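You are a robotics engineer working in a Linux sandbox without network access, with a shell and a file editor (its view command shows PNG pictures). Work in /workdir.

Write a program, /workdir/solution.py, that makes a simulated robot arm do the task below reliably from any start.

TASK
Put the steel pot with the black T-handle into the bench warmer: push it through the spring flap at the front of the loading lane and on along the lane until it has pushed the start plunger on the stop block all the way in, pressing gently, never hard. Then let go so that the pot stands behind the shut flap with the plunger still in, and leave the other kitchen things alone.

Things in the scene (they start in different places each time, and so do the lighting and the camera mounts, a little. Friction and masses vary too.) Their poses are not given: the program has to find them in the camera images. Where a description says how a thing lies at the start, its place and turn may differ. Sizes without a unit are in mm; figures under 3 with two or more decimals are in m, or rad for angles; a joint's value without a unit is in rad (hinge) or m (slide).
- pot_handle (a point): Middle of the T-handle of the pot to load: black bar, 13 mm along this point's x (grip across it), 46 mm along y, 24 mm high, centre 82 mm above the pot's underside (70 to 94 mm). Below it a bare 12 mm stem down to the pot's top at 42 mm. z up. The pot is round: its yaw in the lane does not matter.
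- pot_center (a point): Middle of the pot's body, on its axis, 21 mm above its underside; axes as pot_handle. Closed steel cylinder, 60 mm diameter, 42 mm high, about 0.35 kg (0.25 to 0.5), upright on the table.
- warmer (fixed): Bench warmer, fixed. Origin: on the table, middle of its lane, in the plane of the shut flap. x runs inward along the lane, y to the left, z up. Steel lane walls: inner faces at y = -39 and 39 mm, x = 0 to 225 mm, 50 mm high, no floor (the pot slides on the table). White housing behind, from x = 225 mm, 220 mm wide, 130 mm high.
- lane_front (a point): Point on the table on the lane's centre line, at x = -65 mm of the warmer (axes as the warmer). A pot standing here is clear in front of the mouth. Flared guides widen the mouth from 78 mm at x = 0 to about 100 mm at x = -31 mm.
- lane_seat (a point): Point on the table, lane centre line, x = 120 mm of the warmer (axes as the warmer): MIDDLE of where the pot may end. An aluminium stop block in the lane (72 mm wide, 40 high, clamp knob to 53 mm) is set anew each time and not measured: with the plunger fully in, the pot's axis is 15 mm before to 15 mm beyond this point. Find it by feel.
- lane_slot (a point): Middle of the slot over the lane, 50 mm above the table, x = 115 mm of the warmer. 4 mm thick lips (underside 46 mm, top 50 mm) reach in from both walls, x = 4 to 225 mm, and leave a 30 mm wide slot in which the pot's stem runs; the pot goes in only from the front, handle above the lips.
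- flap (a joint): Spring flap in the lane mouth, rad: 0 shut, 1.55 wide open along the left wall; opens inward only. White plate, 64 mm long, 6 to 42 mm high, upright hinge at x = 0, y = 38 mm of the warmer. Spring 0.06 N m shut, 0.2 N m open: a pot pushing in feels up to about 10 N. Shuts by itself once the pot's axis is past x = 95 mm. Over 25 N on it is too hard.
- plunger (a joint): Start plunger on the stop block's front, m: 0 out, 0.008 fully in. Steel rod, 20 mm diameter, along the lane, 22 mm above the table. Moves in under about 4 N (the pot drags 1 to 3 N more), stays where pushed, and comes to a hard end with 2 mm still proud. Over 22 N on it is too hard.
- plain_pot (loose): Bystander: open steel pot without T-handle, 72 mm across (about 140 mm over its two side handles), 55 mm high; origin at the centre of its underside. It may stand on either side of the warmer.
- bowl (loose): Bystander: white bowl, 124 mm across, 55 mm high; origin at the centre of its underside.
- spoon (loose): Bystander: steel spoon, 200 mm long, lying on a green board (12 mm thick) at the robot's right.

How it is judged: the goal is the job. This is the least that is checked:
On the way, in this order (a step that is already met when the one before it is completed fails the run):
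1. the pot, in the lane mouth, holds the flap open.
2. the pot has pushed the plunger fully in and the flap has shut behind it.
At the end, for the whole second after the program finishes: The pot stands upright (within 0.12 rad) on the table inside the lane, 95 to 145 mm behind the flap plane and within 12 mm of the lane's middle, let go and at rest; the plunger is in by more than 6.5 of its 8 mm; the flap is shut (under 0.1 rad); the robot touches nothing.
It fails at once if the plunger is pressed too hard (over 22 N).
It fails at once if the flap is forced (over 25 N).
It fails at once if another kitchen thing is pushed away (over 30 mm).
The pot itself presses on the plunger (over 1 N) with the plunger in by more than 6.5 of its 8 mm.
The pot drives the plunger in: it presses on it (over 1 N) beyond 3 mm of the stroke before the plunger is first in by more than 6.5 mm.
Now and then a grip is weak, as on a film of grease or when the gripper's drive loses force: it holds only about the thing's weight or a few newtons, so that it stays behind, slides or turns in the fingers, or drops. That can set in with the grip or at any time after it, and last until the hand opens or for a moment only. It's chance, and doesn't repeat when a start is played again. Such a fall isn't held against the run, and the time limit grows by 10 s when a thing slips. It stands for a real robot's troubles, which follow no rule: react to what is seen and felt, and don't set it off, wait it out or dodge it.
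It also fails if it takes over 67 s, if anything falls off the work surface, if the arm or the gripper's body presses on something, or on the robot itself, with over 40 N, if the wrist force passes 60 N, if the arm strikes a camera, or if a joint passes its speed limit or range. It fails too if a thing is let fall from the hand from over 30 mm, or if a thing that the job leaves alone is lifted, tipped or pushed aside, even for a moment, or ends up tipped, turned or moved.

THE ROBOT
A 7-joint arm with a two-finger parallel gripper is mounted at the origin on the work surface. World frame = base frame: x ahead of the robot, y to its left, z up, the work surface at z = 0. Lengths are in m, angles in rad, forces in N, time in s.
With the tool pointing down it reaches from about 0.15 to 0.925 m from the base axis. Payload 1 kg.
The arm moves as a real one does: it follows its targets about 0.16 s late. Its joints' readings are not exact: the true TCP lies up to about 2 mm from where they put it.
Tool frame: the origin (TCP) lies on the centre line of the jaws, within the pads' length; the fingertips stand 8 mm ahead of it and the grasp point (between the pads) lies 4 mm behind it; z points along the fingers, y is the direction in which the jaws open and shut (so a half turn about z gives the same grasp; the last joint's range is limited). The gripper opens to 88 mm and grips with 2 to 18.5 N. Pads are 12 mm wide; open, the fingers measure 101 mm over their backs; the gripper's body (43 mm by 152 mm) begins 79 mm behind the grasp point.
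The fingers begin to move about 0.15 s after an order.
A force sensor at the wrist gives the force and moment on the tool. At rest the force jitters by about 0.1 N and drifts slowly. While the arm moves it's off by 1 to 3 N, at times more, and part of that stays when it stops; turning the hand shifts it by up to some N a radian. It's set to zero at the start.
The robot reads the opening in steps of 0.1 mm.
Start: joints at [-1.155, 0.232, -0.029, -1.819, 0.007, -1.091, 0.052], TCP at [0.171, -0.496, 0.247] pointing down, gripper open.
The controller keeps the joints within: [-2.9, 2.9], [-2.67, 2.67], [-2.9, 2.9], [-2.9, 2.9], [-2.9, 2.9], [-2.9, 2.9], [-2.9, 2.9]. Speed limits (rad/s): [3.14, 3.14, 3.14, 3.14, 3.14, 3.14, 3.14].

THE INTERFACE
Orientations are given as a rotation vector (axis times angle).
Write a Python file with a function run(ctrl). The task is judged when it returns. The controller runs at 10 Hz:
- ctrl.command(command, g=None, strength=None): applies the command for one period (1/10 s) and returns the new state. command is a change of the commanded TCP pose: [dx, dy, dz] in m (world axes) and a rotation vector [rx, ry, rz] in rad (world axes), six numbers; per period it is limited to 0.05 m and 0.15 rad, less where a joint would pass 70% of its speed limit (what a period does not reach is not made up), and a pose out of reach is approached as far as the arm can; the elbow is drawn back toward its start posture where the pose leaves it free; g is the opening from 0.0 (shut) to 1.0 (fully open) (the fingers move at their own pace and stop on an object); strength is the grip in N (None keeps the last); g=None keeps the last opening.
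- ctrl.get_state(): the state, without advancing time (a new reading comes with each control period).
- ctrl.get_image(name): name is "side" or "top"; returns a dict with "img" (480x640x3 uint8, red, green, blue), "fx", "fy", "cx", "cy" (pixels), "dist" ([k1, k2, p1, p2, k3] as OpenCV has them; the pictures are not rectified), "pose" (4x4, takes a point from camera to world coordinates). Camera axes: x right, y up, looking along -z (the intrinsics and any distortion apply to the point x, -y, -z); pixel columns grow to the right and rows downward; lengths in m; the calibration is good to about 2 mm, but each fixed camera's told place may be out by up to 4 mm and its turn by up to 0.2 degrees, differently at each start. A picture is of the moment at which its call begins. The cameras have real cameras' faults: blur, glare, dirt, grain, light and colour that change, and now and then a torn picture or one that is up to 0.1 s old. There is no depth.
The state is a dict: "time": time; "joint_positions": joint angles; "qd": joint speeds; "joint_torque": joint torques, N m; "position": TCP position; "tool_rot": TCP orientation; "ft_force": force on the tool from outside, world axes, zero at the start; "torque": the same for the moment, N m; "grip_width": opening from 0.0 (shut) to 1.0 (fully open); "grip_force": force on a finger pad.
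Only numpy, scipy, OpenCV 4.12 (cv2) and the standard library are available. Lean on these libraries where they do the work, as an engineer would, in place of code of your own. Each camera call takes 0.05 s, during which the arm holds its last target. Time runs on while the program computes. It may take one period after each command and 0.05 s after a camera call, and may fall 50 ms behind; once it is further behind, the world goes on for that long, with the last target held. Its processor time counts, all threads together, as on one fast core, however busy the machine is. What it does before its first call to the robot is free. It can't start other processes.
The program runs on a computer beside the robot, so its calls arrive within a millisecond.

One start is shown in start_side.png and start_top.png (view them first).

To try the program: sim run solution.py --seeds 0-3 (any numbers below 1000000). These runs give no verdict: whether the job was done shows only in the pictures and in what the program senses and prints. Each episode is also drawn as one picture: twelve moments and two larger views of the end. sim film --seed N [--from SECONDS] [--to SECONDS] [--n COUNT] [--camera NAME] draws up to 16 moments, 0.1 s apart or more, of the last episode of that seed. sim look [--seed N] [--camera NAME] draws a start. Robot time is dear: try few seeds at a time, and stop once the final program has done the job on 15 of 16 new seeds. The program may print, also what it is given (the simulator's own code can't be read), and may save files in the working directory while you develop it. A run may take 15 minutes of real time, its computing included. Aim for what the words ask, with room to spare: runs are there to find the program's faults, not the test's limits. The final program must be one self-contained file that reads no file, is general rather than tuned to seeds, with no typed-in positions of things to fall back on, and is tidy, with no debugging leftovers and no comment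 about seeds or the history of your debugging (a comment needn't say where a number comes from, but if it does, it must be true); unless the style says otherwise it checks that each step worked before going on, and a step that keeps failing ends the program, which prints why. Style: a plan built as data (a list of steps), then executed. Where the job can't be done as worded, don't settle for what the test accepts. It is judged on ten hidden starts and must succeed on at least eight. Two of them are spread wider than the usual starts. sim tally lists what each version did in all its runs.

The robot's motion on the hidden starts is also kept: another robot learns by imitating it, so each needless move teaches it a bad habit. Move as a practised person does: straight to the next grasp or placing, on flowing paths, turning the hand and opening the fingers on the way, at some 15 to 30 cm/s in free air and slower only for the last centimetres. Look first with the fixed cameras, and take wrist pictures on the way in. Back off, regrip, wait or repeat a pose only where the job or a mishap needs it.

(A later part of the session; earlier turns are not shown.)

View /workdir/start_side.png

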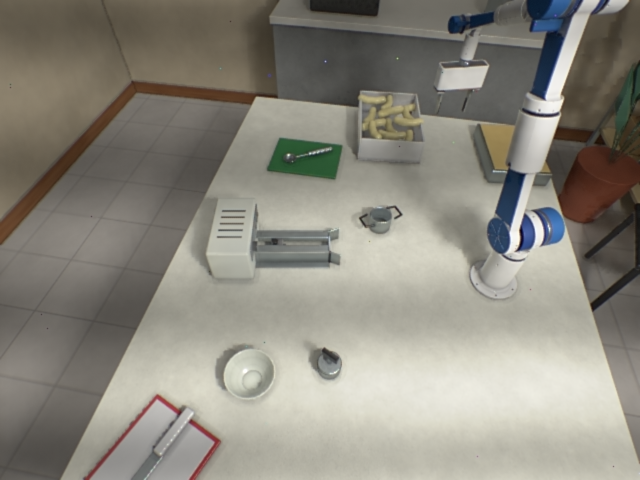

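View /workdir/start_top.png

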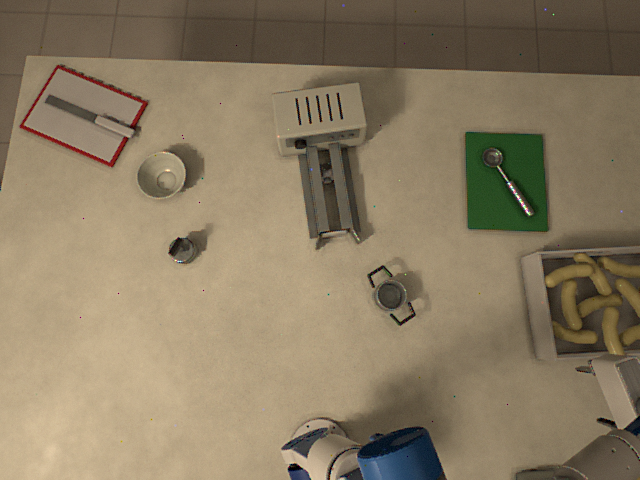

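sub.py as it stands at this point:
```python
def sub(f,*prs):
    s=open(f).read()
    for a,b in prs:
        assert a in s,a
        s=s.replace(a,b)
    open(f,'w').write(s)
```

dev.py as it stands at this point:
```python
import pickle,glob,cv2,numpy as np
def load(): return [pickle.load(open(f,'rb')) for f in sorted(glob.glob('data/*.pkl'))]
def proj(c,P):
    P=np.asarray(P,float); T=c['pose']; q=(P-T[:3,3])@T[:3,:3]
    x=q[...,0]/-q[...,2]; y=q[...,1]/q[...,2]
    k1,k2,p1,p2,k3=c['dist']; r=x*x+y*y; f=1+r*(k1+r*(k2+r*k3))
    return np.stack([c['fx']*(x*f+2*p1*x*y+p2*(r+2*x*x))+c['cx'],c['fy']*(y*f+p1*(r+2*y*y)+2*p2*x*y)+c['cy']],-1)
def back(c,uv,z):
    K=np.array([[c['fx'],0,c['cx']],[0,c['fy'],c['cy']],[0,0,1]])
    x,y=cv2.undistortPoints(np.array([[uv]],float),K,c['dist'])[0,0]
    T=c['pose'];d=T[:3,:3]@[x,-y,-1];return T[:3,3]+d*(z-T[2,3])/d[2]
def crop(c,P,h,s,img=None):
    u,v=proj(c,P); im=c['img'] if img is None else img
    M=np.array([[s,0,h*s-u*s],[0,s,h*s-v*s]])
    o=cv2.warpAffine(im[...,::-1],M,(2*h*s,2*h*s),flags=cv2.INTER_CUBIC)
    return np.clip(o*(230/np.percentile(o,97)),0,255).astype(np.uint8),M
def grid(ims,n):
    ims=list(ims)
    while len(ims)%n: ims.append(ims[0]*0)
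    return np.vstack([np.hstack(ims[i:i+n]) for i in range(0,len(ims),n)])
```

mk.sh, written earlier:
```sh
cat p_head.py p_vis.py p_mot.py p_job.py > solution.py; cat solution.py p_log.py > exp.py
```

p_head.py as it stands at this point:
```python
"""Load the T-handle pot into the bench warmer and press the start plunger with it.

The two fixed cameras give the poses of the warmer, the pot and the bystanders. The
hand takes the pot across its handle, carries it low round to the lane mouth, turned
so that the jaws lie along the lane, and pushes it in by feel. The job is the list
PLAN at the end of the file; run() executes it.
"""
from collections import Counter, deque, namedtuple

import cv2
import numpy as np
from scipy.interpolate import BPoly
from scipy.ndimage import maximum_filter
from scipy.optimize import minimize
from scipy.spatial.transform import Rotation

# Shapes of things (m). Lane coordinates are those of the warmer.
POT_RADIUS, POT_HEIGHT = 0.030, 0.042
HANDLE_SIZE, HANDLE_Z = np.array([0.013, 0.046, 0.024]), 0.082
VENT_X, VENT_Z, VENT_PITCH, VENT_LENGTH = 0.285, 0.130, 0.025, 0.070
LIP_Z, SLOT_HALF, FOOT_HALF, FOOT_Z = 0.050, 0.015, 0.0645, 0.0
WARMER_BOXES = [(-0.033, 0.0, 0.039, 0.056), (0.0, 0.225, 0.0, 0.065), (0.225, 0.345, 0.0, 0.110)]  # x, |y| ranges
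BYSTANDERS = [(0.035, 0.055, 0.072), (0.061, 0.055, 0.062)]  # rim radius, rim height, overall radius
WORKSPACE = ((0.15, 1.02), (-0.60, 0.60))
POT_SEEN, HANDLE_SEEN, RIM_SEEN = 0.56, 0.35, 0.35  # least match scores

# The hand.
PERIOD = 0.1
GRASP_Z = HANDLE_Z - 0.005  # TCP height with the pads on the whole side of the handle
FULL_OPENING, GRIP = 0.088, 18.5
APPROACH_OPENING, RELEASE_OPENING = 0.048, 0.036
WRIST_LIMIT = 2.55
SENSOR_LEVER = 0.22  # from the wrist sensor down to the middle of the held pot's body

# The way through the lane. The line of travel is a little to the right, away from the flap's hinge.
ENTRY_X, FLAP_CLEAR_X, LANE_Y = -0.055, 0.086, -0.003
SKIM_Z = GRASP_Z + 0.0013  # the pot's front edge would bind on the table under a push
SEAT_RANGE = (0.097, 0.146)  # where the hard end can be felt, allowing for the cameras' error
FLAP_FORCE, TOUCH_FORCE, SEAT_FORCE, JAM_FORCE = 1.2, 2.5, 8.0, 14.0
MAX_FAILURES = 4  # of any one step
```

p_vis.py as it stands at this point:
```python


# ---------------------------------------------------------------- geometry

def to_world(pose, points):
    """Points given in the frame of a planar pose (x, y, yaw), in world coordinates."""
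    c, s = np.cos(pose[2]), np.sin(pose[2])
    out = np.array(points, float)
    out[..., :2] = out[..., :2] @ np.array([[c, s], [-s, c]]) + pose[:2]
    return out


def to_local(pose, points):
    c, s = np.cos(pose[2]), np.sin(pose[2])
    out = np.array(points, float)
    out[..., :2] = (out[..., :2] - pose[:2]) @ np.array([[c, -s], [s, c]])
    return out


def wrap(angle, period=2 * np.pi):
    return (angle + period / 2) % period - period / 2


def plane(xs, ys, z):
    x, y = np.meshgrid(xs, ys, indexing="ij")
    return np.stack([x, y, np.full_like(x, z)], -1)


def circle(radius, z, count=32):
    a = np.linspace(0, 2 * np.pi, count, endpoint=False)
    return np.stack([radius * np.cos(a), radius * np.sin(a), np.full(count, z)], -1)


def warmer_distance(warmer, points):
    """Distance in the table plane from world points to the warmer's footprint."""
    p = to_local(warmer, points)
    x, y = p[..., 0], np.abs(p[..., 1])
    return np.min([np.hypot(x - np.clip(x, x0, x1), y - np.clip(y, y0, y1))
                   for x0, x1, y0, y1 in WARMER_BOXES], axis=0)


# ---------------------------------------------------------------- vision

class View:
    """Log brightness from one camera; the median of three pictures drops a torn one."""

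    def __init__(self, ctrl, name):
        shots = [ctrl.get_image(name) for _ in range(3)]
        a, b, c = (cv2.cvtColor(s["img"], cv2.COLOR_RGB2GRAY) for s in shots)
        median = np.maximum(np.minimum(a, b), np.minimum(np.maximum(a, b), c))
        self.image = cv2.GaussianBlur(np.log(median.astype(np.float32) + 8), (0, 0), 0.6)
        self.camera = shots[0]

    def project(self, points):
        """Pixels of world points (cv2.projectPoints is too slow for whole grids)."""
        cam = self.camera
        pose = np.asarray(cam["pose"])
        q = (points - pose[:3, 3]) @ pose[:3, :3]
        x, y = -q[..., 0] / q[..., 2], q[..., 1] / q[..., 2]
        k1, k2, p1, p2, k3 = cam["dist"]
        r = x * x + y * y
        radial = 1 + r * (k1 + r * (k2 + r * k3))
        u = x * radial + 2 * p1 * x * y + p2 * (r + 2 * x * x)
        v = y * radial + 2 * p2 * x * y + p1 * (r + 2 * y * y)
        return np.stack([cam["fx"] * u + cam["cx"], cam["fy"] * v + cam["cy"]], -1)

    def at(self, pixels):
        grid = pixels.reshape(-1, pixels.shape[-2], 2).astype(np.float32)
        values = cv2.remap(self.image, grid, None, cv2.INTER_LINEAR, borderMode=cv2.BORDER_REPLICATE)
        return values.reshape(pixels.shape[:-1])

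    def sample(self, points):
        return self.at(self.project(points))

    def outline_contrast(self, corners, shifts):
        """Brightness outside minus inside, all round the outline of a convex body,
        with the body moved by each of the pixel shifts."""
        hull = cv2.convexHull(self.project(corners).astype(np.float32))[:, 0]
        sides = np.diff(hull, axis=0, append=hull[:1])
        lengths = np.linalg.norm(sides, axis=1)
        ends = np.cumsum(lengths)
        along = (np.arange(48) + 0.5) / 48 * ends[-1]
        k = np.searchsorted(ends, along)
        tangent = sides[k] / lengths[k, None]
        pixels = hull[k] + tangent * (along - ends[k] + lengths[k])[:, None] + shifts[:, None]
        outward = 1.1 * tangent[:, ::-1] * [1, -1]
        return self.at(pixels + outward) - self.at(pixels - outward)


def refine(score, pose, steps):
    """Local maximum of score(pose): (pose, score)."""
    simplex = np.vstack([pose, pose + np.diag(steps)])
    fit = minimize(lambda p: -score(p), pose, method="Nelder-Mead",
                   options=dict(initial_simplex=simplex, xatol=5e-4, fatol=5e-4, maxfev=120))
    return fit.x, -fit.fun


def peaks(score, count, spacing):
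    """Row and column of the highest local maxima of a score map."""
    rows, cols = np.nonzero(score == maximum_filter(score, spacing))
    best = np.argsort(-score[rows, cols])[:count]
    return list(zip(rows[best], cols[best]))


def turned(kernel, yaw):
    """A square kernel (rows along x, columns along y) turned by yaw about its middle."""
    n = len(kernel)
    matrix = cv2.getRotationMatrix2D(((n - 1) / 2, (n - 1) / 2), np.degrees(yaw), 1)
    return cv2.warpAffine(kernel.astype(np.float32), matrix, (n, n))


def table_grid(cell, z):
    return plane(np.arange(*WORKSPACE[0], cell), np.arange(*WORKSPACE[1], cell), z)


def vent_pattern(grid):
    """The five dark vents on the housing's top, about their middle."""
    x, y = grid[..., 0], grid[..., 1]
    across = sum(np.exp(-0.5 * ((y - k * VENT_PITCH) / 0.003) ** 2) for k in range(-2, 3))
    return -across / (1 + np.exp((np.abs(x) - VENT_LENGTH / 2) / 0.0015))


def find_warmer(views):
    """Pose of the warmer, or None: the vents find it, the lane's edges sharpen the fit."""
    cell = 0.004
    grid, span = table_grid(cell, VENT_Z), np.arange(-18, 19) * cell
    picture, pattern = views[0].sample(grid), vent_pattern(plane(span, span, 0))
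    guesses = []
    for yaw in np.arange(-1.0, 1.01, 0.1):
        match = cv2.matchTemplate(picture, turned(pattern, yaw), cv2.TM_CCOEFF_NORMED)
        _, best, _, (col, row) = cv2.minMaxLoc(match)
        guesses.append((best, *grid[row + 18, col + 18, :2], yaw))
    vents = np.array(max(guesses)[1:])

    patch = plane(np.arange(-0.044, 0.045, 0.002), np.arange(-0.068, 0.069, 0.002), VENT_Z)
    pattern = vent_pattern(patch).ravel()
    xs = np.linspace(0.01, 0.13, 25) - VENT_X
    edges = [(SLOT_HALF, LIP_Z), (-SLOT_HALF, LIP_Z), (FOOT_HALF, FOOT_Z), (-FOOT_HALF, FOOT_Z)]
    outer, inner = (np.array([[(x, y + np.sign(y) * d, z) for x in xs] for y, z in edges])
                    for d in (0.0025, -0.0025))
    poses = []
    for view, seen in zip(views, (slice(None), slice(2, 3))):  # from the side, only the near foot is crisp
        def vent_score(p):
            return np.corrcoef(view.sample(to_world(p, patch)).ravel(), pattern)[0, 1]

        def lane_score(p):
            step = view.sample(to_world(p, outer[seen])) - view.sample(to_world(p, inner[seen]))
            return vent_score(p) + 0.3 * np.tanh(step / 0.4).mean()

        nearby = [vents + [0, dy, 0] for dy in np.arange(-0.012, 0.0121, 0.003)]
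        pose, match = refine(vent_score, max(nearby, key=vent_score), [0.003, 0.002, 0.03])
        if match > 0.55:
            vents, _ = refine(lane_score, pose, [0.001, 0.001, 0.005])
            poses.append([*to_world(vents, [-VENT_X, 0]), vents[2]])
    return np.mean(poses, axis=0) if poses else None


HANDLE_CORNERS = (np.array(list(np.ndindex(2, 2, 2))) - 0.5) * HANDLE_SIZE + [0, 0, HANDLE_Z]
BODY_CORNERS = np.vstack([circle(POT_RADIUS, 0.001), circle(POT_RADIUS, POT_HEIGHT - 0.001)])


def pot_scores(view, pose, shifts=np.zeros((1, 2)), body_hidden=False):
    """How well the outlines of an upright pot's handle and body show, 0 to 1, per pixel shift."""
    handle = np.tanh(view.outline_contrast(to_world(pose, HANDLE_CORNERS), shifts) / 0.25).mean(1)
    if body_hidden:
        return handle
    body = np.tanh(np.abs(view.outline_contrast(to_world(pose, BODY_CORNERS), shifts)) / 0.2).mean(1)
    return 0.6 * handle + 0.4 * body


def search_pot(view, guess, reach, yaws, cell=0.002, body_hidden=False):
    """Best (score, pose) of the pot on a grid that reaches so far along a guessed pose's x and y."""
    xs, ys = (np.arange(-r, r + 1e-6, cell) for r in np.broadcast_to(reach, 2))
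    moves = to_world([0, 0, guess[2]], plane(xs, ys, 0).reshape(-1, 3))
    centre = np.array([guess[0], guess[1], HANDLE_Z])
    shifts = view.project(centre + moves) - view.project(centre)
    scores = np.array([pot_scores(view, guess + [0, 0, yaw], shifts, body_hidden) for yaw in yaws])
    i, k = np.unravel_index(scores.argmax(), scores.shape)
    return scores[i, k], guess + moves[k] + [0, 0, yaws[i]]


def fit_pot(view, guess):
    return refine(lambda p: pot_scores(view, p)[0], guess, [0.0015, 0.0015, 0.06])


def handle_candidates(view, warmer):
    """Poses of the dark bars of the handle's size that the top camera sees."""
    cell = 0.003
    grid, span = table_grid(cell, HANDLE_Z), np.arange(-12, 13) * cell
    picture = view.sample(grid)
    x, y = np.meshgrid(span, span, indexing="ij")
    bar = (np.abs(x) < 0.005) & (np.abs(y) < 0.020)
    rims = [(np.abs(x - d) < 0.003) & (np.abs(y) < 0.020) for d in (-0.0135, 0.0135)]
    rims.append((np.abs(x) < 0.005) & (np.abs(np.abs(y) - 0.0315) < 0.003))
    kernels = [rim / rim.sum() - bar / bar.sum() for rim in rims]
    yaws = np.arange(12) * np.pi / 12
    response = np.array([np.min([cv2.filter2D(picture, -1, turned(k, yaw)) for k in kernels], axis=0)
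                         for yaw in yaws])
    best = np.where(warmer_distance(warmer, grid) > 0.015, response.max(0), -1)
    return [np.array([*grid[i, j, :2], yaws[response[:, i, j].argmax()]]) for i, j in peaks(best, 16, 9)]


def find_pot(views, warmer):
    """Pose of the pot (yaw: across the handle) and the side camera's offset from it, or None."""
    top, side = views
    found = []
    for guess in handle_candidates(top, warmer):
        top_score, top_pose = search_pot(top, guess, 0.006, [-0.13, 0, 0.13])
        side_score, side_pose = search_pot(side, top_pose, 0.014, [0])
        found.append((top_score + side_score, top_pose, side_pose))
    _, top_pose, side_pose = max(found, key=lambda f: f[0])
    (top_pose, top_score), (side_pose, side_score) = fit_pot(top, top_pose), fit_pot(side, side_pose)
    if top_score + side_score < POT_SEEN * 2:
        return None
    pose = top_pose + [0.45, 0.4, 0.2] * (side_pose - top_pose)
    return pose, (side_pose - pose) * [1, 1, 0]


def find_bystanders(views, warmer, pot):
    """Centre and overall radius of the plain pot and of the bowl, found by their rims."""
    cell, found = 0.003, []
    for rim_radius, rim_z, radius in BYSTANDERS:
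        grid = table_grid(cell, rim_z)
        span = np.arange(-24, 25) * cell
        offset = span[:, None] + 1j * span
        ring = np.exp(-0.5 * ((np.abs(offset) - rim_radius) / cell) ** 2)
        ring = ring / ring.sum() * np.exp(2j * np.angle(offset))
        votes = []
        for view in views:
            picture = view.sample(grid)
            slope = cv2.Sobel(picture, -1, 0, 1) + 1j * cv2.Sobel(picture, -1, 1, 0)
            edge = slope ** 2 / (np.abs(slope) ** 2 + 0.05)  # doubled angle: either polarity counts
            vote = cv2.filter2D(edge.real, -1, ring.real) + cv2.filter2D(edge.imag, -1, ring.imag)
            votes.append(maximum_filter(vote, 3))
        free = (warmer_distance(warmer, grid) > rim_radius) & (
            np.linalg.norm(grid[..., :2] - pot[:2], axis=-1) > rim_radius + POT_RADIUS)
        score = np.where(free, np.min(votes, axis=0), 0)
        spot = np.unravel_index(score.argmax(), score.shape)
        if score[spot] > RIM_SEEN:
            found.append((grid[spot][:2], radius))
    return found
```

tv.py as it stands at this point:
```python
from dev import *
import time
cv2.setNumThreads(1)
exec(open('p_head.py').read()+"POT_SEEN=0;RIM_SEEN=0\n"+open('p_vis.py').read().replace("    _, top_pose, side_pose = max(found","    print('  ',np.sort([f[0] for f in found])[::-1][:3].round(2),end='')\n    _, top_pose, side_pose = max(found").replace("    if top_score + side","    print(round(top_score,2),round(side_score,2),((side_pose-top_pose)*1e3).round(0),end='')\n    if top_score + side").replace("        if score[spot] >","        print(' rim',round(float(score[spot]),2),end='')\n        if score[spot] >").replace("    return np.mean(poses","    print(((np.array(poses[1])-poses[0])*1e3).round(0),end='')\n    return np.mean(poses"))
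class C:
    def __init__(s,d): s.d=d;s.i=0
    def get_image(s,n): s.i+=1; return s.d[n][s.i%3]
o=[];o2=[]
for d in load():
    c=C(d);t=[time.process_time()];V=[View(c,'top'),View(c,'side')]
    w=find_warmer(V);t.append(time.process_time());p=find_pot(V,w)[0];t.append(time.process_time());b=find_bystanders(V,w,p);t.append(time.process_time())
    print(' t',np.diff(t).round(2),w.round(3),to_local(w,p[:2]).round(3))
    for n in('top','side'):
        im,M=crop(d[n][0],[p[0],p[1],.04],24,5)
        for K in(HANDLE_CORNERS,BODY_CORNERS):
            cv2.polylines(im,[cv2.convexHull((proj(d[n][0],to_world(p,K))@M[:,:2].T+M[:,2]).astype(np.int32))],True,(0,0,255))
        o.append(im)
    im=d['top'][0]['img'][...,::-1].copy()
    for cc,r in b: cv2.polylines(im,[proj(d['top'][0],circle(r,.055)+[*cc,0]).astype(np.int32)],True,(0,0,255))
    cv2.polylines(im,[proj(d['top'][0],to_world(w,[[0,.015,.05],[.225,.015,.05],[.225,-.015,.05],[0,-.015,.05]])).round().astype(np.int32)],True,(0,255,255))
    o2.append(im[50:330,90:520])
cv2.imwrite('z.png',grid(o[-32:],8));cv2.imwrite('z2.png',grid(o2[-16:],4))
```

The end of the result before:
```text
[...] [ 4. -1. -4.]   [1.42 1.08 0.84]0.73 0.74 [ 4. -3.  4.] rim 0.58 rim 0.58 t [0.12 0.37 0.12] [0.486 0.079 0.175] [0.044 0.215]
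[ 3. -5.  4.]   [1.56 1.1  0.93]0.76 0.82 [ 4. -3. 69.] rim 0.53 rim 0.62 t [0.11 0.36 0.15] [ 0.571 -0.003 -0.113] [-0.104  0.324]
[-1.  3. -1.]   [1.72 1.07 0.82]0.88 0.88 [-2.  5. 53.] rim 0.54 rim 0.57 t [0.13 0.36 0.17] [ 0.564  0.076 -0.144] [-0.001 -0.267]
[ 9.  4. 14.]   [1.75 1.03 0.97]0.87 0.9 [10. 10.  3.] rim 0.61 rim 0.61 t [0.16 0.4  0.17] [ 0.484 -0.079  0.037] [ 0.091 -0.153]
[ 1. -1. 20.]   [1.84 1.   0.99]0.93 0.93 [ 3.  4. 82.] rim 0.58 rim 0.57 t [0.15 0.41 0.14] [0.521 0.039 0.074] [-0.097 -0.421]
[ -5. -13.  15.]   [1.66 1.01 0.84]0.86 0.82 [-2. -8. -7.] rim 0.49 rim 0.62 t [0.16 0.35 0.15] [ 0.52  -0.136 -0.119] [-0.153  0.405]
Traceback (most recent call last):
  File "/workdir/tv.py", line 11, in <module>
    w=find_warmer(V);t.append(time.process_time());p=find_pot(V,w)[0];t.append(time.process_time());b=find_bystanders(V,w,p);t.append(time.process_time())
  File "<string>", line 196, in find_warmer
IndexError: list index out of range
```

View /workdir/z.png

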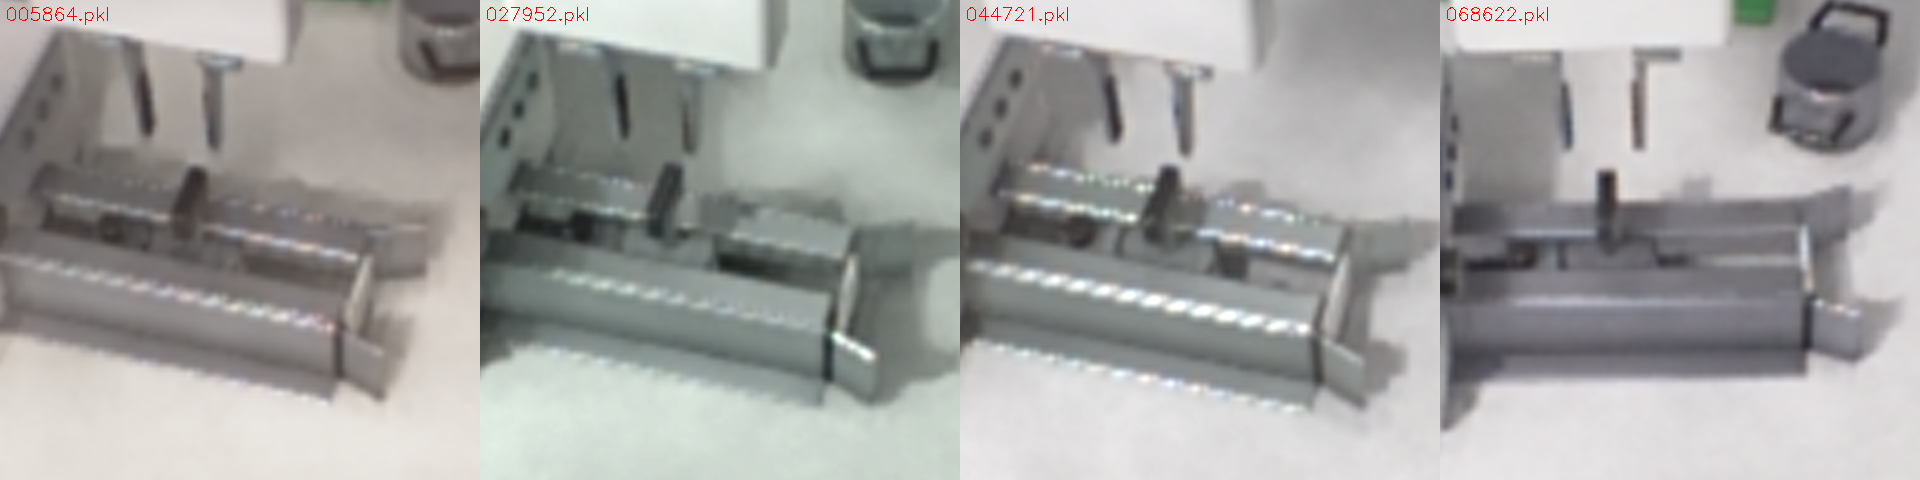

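```bash
cd /workdir; python3 - <<'E'
from sub import sub
sub('p_head.py',("0.0645, 0.0\n","0.0645, 0.004\n"),("(0.097, 0.146)","(0.093, 0.150)"),
("# least match scores\n","# least match scores\nSIDE_SHARE = np.array([0.45, 0.35, 0.2])  # of the side camera, against the top one, in x, y and yaw\n"))
sub('p_vis.py',("nearby = [vents + [0, dy, 0] for dy in np.arange(-0.012, 0.0121, 0.003)]","nearby = [vents + [dx, dy, 0] for dx in (-0.012, 0, 0.012) for dy in np.arange(-8, 9) * 0.003]"),
("top_pose, 0.014, [0])","top_pose, 0.020, [0], cell=0.0025)"),("[0.45, 0.4, 0.2] *","SIDE_SHARE *"),
("np.mean(poses, axis=0) if poses else None","poses[0] + SIDE_SHARE * (poses[-1] - poses[0]) if poses else None"),
("poses.append([*to_world(vents, [-VENT_X, 0]), vents[2]])","poses.append(np.r_[to_world(vents, [-VENT_X, 0]), vents[2]])"))
sub('tv.py',('"    return np.mean(poses"','"    return poses[0] +"'),("\\n    return np.mean(poses","\\n    return poses[0] +"),("poses[1])-poses[0])*1e3).round(0)","poses[-1])-poses[0])*1e3).round(0),round(match,2)"),("grid(o[-32:],8)","cv2.resize(grid(o[-64:],8),None,fx=.8,fy=.8)"))
E
sh mk.sh; OMP_NUM_THREADS=1 python3 tv.py | tail -32
```

View /workdir/z.png

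```text
[ 3.  3. -4.] 0.96   [1.49 1.02 0.99]0.87 0.64 [  2.  -0. -48.] rim 0.62 rim 0.59 t [0.16 0.27 0.13] [ 0.529  0.039 -0.11 ] [-0.043  0.31 ]
[-2. -5.  8.] 0.98   [1.69 1.03 0.97]0.91 0.91 [-2. -5. 24.] rim 0.55 rim 0.61 t [0.11 0.28 0.12] [0.541 0.034 0.114] [-0.189 -0.326]
[-6.  7. 10.] 0.95   [1.77 1.07 0.94]0.88 0.9 [ -3.   8. -38.] rim 0.59 rim 0.55 t [0.11 0.29 0.13] [ 0.539 -0.1    0.11 ] [-0.167 -0.113]
[-1.  7.  3.] 0.94   [1.49 0.96 0.93]0.77 0.79 [  -4.    5. -213.] rim 0.55 rim 0.58 t [0.11 0.28 0.12] [ 0.498  0.015 -0.145] [-0.08  0.22]
[12. 18. 16.] 0.85   [1.48 1.06 0.95]0.72 0.77 [ 7. -2. 20.] rim 0.5 rim 0.53 t [0.11 0.28 0.12] [ 0.523 -0.061 -0.196] [-0.126  0.194]
[2. 0. 5.] 0.96   [1.62 1.1  1.06]0.81 0.84 [ 0. -0. 32.] rim 0.53 rim 0.67 t [0.12 0.26 0.12] [ 0.492  0.004 -0.13 ] [-0.001  0.22 ]
[-7. -2.  7.] 0.98   [1.52 1.   0.97]0.85 0.71 [-5. -3. 45.] rim 0.5 rim 0.6 t [0.11 0.29 0.14] [ 0.569  0.044 -0.092] [-0.149  0.322]
[ 3. -3. -4.] 0.97   [1.58 1.06 1.06]0.78 0.82 [ 2. -5.  4.] rim 0.51 rim 0.58 t [0.11 0.28 0.12] [ 0.481 -0.092  0.143] [0.04  0.424]
[-4. -0.  5.] 0.95   [1.6  1.14 1.03]0.82 0.8 [ -3.   1. -21.] rim 0.57 rim 0.66 t [0.12 0.28 0.13] [ 0.567 -0.068 -0.18 ] [-0.065  0.329]
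[-2. -5.  8.] 0.93   [1.31 1.06 1.03]0.77 0.57 [ -5.  -5. -50.] rim 0.53 rim 0.6 t [0.11 0.27 0.12] [ 0.516 -0.102  0.143] [0.062 0.471]
[ 1. -5. -0.] 0.96   [1.77 1.01 0.97]0.87 0.91 [ 0. -4. -6.] rim 0.6 rim 0.63 t [0.1  0.28 0.13] [ 0.555 -0.115  0.035] [-0.062 -0.12 ]
[-2. -7. -7.] 0.97   [1.66 0.98 0.88]0.85 0.84 [ -3.  -8. -81.] rim 0.58 rim 0.54 t [0.12 0.28 0.12] [ 0.516  0.008 -0.081] [0.043 0.139]
[  3.  11. -14.] 0.95   [1.74 1.26 1.12]0.87 0.88 [ 3.  7. 94.] rim 0.56 rim 0.64 t [0.12 0.29 0.12] [ 0.499  0.049 -0.184] [ 0.035 -0.248]
[3. 1. 4.] 0.98   [1.72 1.13 1.1 ]0.89 0.85 [  3.  -0. 121.] rim 0.57 rim 0.65 t [0.12 0.3  0.13] [ 0.512  0.061 -0.013] [ 0.076 -0.338]
[ 2. -1. -1.] 0.98   [1.89 0.93 0.86]0.97 0.94 [ 1. -2. -6.] rim 0.64 rim 0.41 t [0.12 0.29 0.13] [ 0.577  0.011 -0.15 ] [ 0.02  -0.157]
[-8. -7.  3.] 0.98   [1.44 0.91 0.88]0.81 0.65 [-8. -9. 34.] rim 0.56 rim 0.51 t [0.11 0.29 0.16] [ 0.498  0.086 -0.001] [-0.051  0.207]
[-1. 11. -8.] 0.97   [1.75 0.99 0.98]0.9 0.87 [ -1.   7. -27.] rim 0.65 rim 0.58 t [0.19 0.4  0.16] [ 0.57  -0.029  0.092] [-0.16  -0.186]
[-1.  9.  3.] 0.98   [1.78 1.   0.94]0.89 0.91 [-1. 13. 64.] rim 0.48 rim 0.6 t [0.17 0.36 0.14] [ 0.477  0.13  -0.062] [ 0.029 -0.429]
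[3. 5. 0.] 0.97   [1.57 1.11 0.91]0.75 0.84 [ 3.  4. 82.] rim 0.6 rim 0.57 t [0.16 0.35 0.18] [ 0.543 -0.036 -0.059] [-0.007  0.334]
[ 18.  -7. -11.] 0.98   [1.66 1.1  0.91]0.79 0.92 [ 12. -13.  42.] rim 0.61 rim 0.49 t [0.16 0.32 0.15] [0.549 0.088 0.   ] [-0.063 -0.321]
[6. 4. 2.] 0.98   [1.77 1.06 0.91]0.87 0.92 [  6.   3. -39.] rim 0.65 rim 0.63 t [0.15 0.35 0.14] [0.498 0.056 0.061] [-0.122 -0.409]
[-2. -3.  9.] 0.97   [1.64 1.03 0.96]0.85 0.83 [-2. -3. 45.] rim 0.64 rim 0.64 t [0.14 0.36 0.15] [ 0.581 -0.003  0.043] [-0.112  0.318]
[ 1.  4. -5.] 0.95   [1.6  1.16 1.01]0.83 0.8 [ 1.  2. 27.] rim 0.35 rim 0.65 t [0.14 0.34 0.14] [ 0.523 -0.154  0.08 ] [0.039 0.249]
[ -1.  -6. -14.] 0.98   [1.53 1.06 1.05]0.78 0.78 [-1. -7. 75.] rim 0.59 rim 0.64 t [0.16 0.35 0.14] [ 0.5    0.049 -0.196] [-0.172  0.194]
[-1. -6.  6.] 0.98   [1.69 0.98 0.94]0.83 0.9 [  1.  -2. -11.] rim 0.69 rim 0.58 t [0.14 0.34 0.15] [0.504 0.054 0.13 ] [-0.166 -0.303]
[-1. -1.  4.] 0.97   [1.8  1.09 1.02]0.89 0.93 [  1.   1. -11.] rim 0.62 rim 0.6 t [0.19 0.39 0.17] [ 0.48  -0.072 -0.058] [-0.034 -0.259]
[  3.   2. -14.] 0.98   [1.42 1.08 0.93]0.73 0.74 [ 4. -3. 11.] rim 0.58 rim 0.58 t [0.12 0.29 0.13] [0.486 0.08  0.174] [0.044 0.214]
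[ 3. -2. -9.] 0.97   [1.57 1.09 1.01]0.76 0.82 [ 4. -3. 65.] rim 0.53 rim 0.62 t [0.14 0.37 0.15] [ 0.57  -0.001 -0.116] [-0.105  0.322]
[ -1.   6. -11.] 0.98   [1.72 1.13 0.9 ]0.88 0.88 [-3.  5.  3.] rim 0.54 rim 0.57 t [0.16 0.37 0.19] [ 0.564  0.076 -0.144] [-0.001 -0.268]
[9. 8. 1.] 0.96   [1.75 1.13 1.07]0.87 0.9 [10. 10. -4.] rim 0.61 rim 0.61 t [0.15 0.33 0.14] [ 0.484 -0.078  0.029] [ 0.093 -0.153]
[1. 3. 9.] 0.98   [1.84 1.05 1.03]0.93 0.93 [ 3.  4. 75.] rim 0.58 rim 0.57 t [0.15 0.32 0.13] [0.521 0.04  0.066] [-0.094 -0.423]
[-4. -9.  2.] 0.95   [1.65 1.1  0.84]0.86 0.82 [-1. -8. -6.] rim 0.49 rim 0.62 t [0.12 0.33 0.14] [ 0.521 -0.133 -0.127] [-0.156  0.401]
Traceback (most recent call last):
  File "/workdir/tv.py", line 11, in <module>
    w=find_warmer(V);t.append(time.process_time());p=find_pot(V,w)[0];t.append(time.process_time());b=find_bystanders(V,w,p);t.append(time.process_time())
  File "<string>", line 197, in find_warmer
IndexError: list index out of range
```

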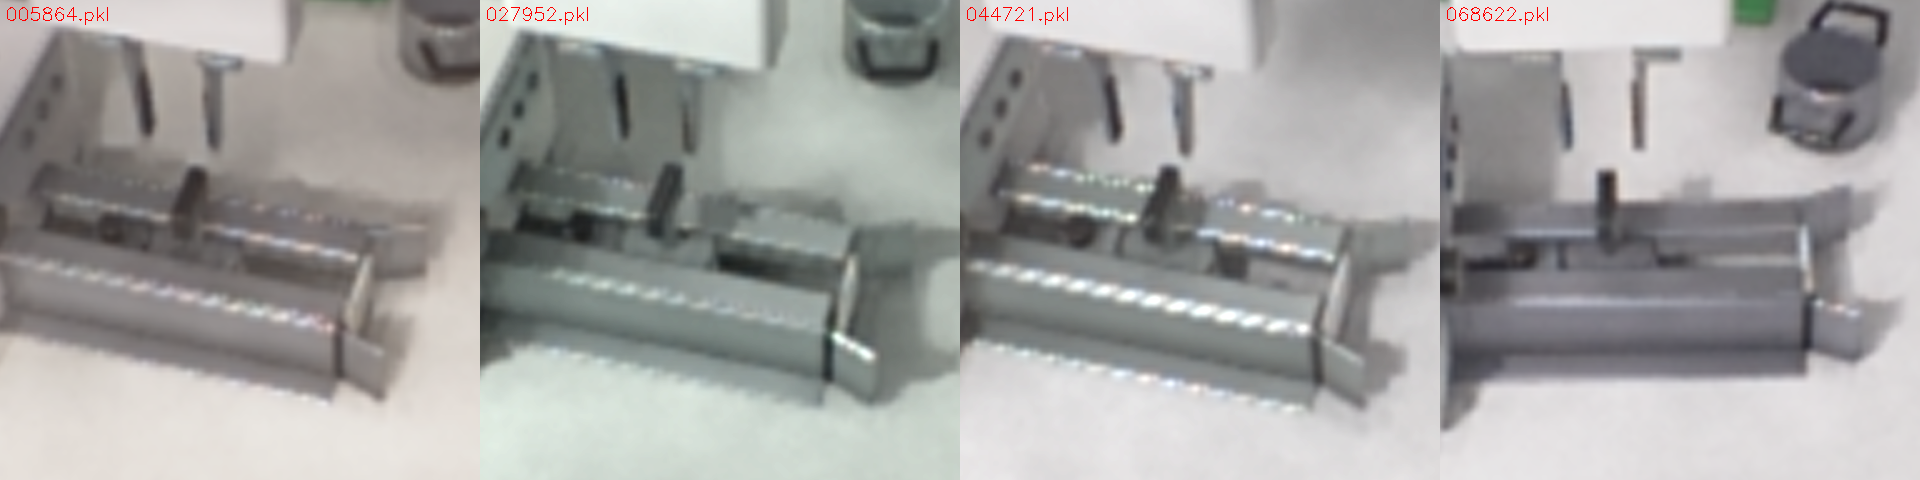

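```bash
cd /workdir; python3 -c "
from dev import *
d=load()[39]
cv2.imwrite('z2.png',grid([c['img'][...,::-1] for n in('top','side') for c in d[n]],3))"
```

View /workdir/z2.png

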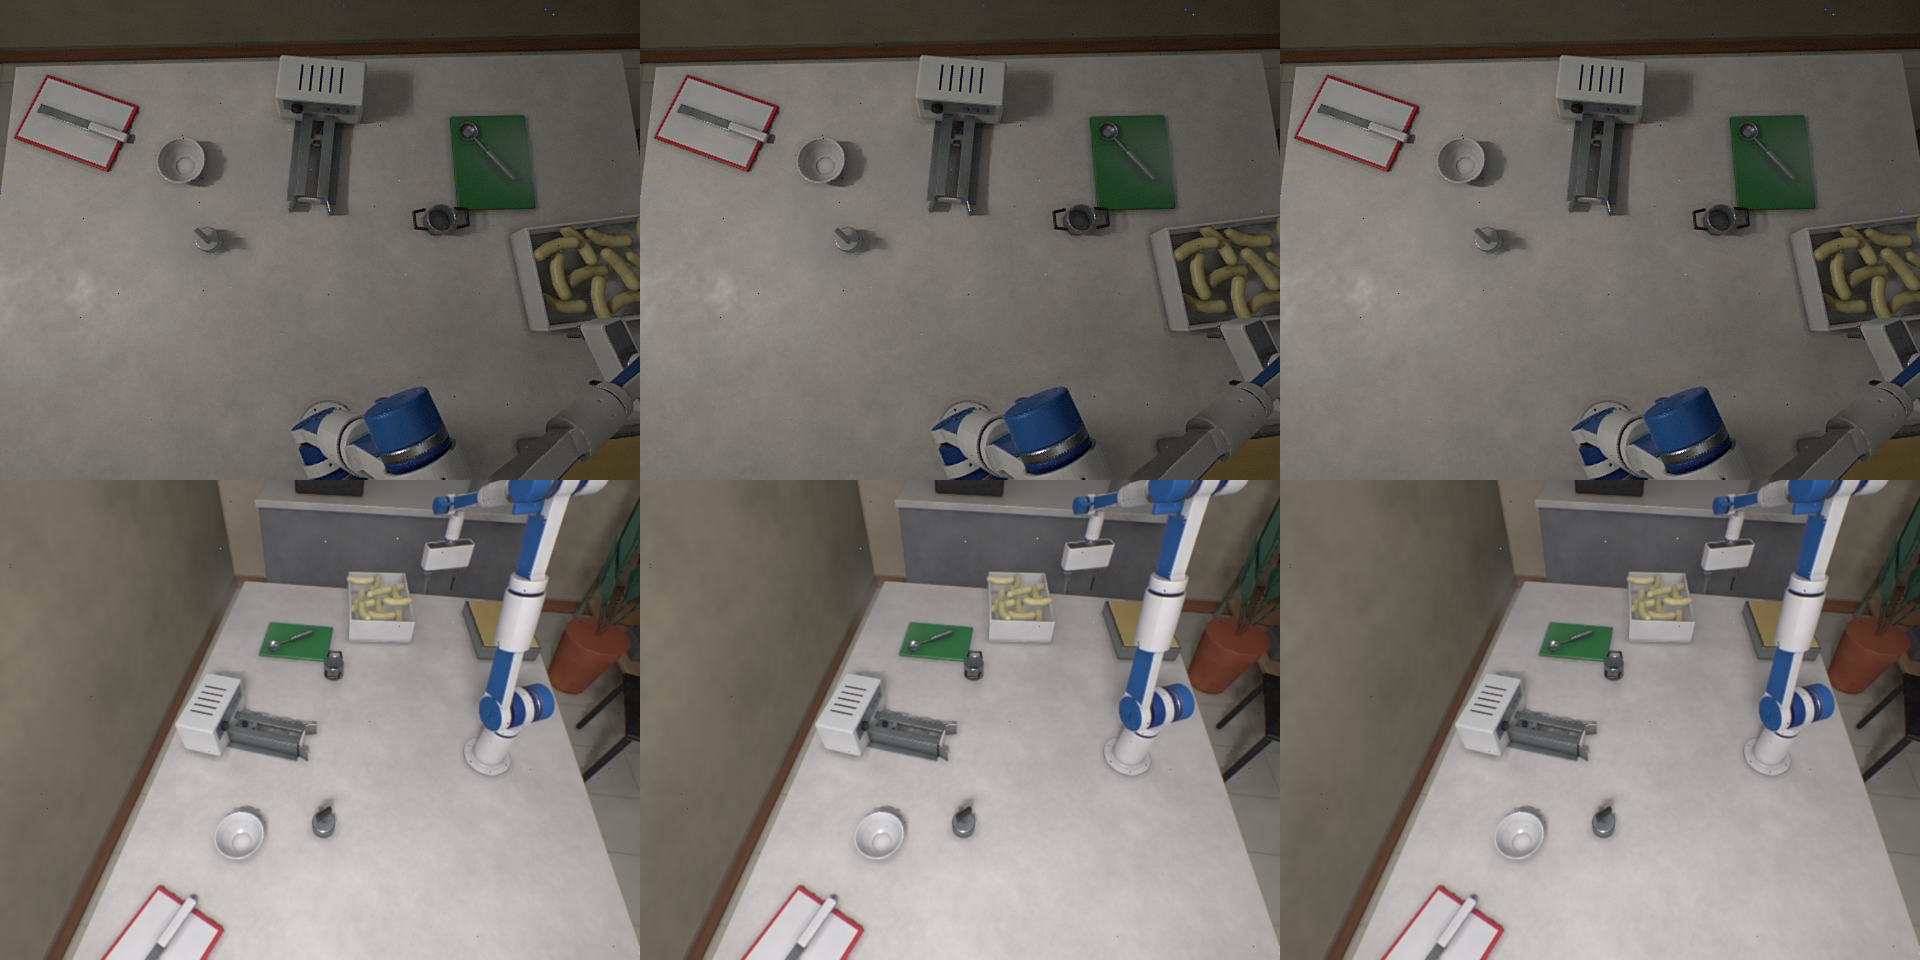

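```bash
cd /workdir; python3 - <<'E'
from sub import sub
sub('p_vis.py',("    picture, pattern = views[0].sample(grid), vent_pattern(plane(span, span, 0))\n","    picture = -cv2.morphologyEx(views[0].sample(grid), cv2.MORPH_BLACKHAT, np.ones((5, 5)))  # thin dark lines only\n    pattern = vent_pattern(plane(span, span, 0))\n"),
("np.arange(-8, 9) * 0.003]","np.arange(-4, 5) * 0.003]"),
("""        pose, match = refine(vent_score, max(nearby, key=vent_score), [0.003, 0.002, 0.03])
        if match > 0.55:""","""        pose, _ = refine(vent_score, max(nearby, key=vent_score), [0.003, 0.002, 0.03])
        pose = max((np.r_[to_world(pose, [0, k * VENT_PITCH]), pose[2]] for k in (-1, 0, 1)), key=vent_score)
        if vent_score(pose) > VENTS_SEEN:"""))
sub('p_head.py',("POT_SEEN, HANDLE_SEEN, RIM_SEEN = 0.56, 0.35, 0.35","VENTS_SEEN, POT_SEEN, HANDLE_SEEN, RIM_SEEN = 0.55, 0.56, 0.35, 0.30"))
sub('tv.py',("round(match,2)","round(max(guesses)[0],2),round(vent_score(pose),2)"))
E
sh mk.sh; OMP_NUM_THREADS=1 python3 tv.py | cut -c1-105
```

View /workdir/z.png

```text
[-7.  5. -5.] 0.87 0.97   [1.76 1.   0.93]0.9 0.89 [ -7.   3. -11.] rim 0.56 rim 0.64 t [0.18 0.37 0.15] 
[ 2. -5. -4.] 0.9 0.98   [1.62 1.11 1.07]0.81 0.83 [  4.  -6. -28.] rim 0.63 rim 0.63 t [0.12 0.32 0.17] 
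[-0.  5. -1.] 0.87 0.96   [1.74 1.2  1.02]0.91 0.84 [  1.   7. -60.] rim 0.61 rim 0.6 t [0.15 0.36 0.15] 
[1. 0. 3.] 0.88 0.99   [1.69 1.09 1.04]0.82 0.88 [ 1.  1. 24.] rim 0.57 rim 0.57 t [0.15 0.35 0.15] [ 0.5
[-1. -0.  1.] 0.86 0.96   [1.73 1.01 0.94]0.89 0.86 [-3. -1. 22.] rim 0.59 rim 0.63 t [0.13 0.38 0.16] [ 
[3. 4. 7.] 0.87 0.95   [1.31 1.02 0.99]0.76 0.63 [  2.   3. 152.] rim 0.66 rim 0.58 t [0.15 0.39 0.16] [ 
[  3.   6. -20.] 0.87 0.95   [1.74 0.98 0.94]0.9 0.88 [-0.  3. 31.] rim 0.61 rim 0.61 t [0.14 0.39 0.18] 
[ 3.  3. -4.] 0.89 0.96   [1.49 1.02 0.99]0.87 0.64 [  2.  -0. -48.] rim 0.62 rim 0.59 t [0.16 0.36 0.14]
[-2. -5.  8.] 0.92 0.98   [1.69 1.03 0.97]0.91 0.91 [-2. -5. 24.] rim 0.55 rim 0.61 t [0.13 0.37 0.14] [0
[-6.  7. 10.] 0.91 0.95   [1.77 1.07 0.94]0.88 0.9 [ -3.   8. -38.] rim 0.59 rim 0.55 t [0.16 0.4  0.17] 
[-2.  7.  4.] 0.88 0.94   [1.49 0.96 0.93]0.77 0.79 [  -4.    5. -213.] rim 0.55 rim 0.58 t [0.15 0.38 0.
[ 8. -3.  4.] 0.9 0.85   [1.48 1.06 0.95]0.72 0.77 [ 7. -2. 20.] rim 0.5 rim 0.53 t [0.15 0.33 0.15] [ 0.
[2. 0. 6.] 0.79 0.96   [1.62 1.1  1.06]0.81 0.84 [ 0. -0. 32.] rim 0.53 rim 0.67 t [0.11 0.29 0.12] [ 0.4
[-7. -2.  6.] 0.85 0.98   [1.52 1.   0.97]0.85 0.71 [-5. -3. 45.] rim 0.5 rim 0.6 t [0.11 0.3  0.13] [ 0.
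[ 2. -3. -4.] 0.8 0.97   [1.58 1.06 1.06]0.78 0.82 [ 2. -5.  4.] rim 0.51 rim 0.58 t [0.11 0.29 0.13] [ 0
[-4. -0.  5.] 0.9 0.95   [1.6  1.14 1.03]0.82 0.8 [ -3.   1. -21.] rim 0.57 rim 0.66 t [0.11 0.3  0.13] [
[-2. -5.  8.] 0.9 0.93   [1.31 1.06 1.03]0.77 0.57 [ -5.  -5. -50.] rim 0.53 rim 0.6 t [0.1  0.35 0.16] [
[ 1. -5. -1.] 0.93 0.96   [1.77 1.01 0.97]0.87 0.91 [ 0. -4. -6.] rim 0.6 rim 0.63 t [0.14 0.39 0.17] [ 0
[-2. -7. -6.] 0.91 0.97   [1.66 0.98 0.88]0.85 0.84 [ -3.  -8. -81.] rim 0.58 rim 0.54 t [0.18 0.33 0.14]
[  3.  11. -14.] 0.87 0.95   [1.74 1.26 1.12]0.87 0.88 [ 3.  7. 94.] rim 0.56 rim 0.64 t [0.1  0.3  0.14]
[3. 2. 2.] 0.92 0.98   [1.72 1.13 1.1 ]0.89 0.85 [  3.  -0. 121.] rim 0.57 rim 0.65 t [0.11 0.33 0.13] [ 
[ 2. -1. -2.] 0.87 0.98   [1.89 0.93 0.86]0.97 0.94 [ 1. -2. -6.] rim 0.64 rim 0.41 t [0.15 0.36 0.16] [ 
[-8. -7.  4.] 0.96 0.98   [1.44 0.91 0.88]0.81 0.65 [-8. -9. 34.] rim 0.56 rim 0.51 t [0.17 0.4  0.15] [ 
[-1. 11. -9.] 0.86 0.97   [1.75 0.99 0.98]0.9 0.87 [ -1.   7. -27.] rim 0.65 rim 0.58 t [0.16 0.36 0.16] 
[-1.  9.  3.] 0.89 0.98   [1.78 1.   0.94]0.89 0.91 [-1. 13. 64.] rim 0.48 rim 0.6 t [0.15 0.38 0.15] [ 0
[3. 5. 0.] 0.86 0.97   [1.57 1.11 0.91]0.75 0.84 [ 3.  4. 82.] rim 0.6 rim 0.57 t [0.16 0.38 0.18] [ 0.54
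[ 18.  -7. -11.] 0.93 0.98   [1.66 1.1  0.91]0.79 0.92 [ 12. -13.  42.] rim 0.61 rim 0.49 t [0.16 0.36 0.
[6. 4. 3.] 0.89 0.98   [1.77 1.06 0.91]0.87 0.92 [  6.   3. -39.] rim 0.65 rim 0.63 t [0.17 0.35 0.16] [0
[-2. -3.  9.] 0.81 0.97   [1.64 1.03 0.96]0.85 0.83 [-2. -3. 45.] rim 0.64 rim 0.64 t [0.17 0.41 0.18] [ 
[ 1.  4. -5.] 0.86 0.95   [1.6  1.16 1.01]0.83 0.8 [ 1.  2. 27.] rim 0.35 rim 0.65 t [0.15 0.36 0.15] [ 0
[ -1.  -6. -15.] 0.89 0.98   [1.53 1.06 1.05]0.78 0.78 [-1. -7. 75.] rim 0.59 rim 0.64 t [0.16 0.4  0.16]
[-0. -6.  6.] 0.91 0.98   [1.69 0.98 0.94]0.83 0.9 [  1.  -2. -11.] rim 0.69 rim 0.58 t [0.17 0.4  0.16] 
[-1. -2.  6.] 0.89 0.97   [1.8  1.09 1.02]0.89 0.93 [  1.   1. -11.] rim 0.62 rim 0.6 t [0.13 0.41 0.16] 
[  3.   1. -13.] 0.85 0.98   [1.42 1.08 0.93]0.73 0.74 [ 4. -3. 11.] rim 0.58 rim 0.58 t [0.17 0.36 0.15]
[ 3. -2. -9.] 0.91 0.97   [1.57 1.09 1.01]0.76 0.82 [ 4. -3. 65.] rim 0.53 rim 0.62 t [0.14 0.37 0.15] [ 
[ -1.   6. -11.] 0.8 0.98   [1.72 1.13 0.9 ]0.88 0.88 [-3.  5.  3.] rim 0.54 rim 0.57 t [0.17 0.39 0.13] 
[9. 8. 2.] 0.92 0.96   [1.75 1.13 1.07]0.87 0.9 [10. 10. -4.] rim 0.61 rim 0.61 t [0.12 0.37 0.16] [ 0.48
[1. 3. 8.] 0.87 0.98   [1.84 1.05 1.03]0.93 0.93 [ 3.  4. 75.] rim 0.58 rim 0.57 t [0.16 0.36 0.15] [0.52
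[-4. -9.  2.] 0.84 0.95   [1.65 1.1  0.84]0.86 0.82 [-1. -8. -6.] rim 0.49 rim 0.62 t [0.15 0.38 0.14] [ 
[ 6. -4. -5.] 0.87 0.98   [0.84 0.83 0.83]0.62 0.32 [ 12.  23. 118.] rim 0.41 rim 0.61 t [0.15 0.38 0.15]
[-14.   1.   8.] 0.9 0.99   [1.65 1.06 0.89]0.86 0.81 [-14.   2.  36.] rim 0.57 rim 0.52 t [0.16 0.41 0.1
[ 1.  0. -1.] 0.91 0.98   [1.66 1.   0.93]0.79 0.91 [-2. -0. 42.] rim 0.63 rim 0.68 t [0.15 0.37 0.15] [ 
[ -1.  -0. -12.] 0.89 0.98   [1.72 1.08 0.94]0.84 0.9 [-2. -4. -1.] rim 0.61 rim 0.66 t [0.15 0.39 0.14] 
[ 0.  1. -4.] 0.9 0.97   [1.68 1.06 1.02]0.85 0.88 [-1. -1. 78.] rim 0.44 rim 0.58 t [0.14 0.33 0.14] [ 0
[-1.  5. -8.] 0.91 0.97   [1.56 0.98 0.92]0.84 0.73 [-2.  1. 21.] rim 0.56 rim 0.62 t [0.12 0.34 0.13] [ 
[-0. -7.  7.] 0.84 0.96   [1.6  0.95 0.94]0.82 0.91 [-2. -7. 92.] rim 0.62 rim 0.67 t [0.12 0.35 0.15] [ 
[ 1. -0.  4.] 0.86 0.96   [1.68 1.2  1.05]0.83 0.88 [ -2.   2. -45.] rim 0.57 rim 0.59 t [0.12 0.34 0.14]
[ 0. -8.  6.] 0.88 0.96   [1.05 1.02 0.94]0.52 0.58 [  5.  16. 221.] rim 0.58 rim 0.62 t [0.13 0.33 0.15]
```

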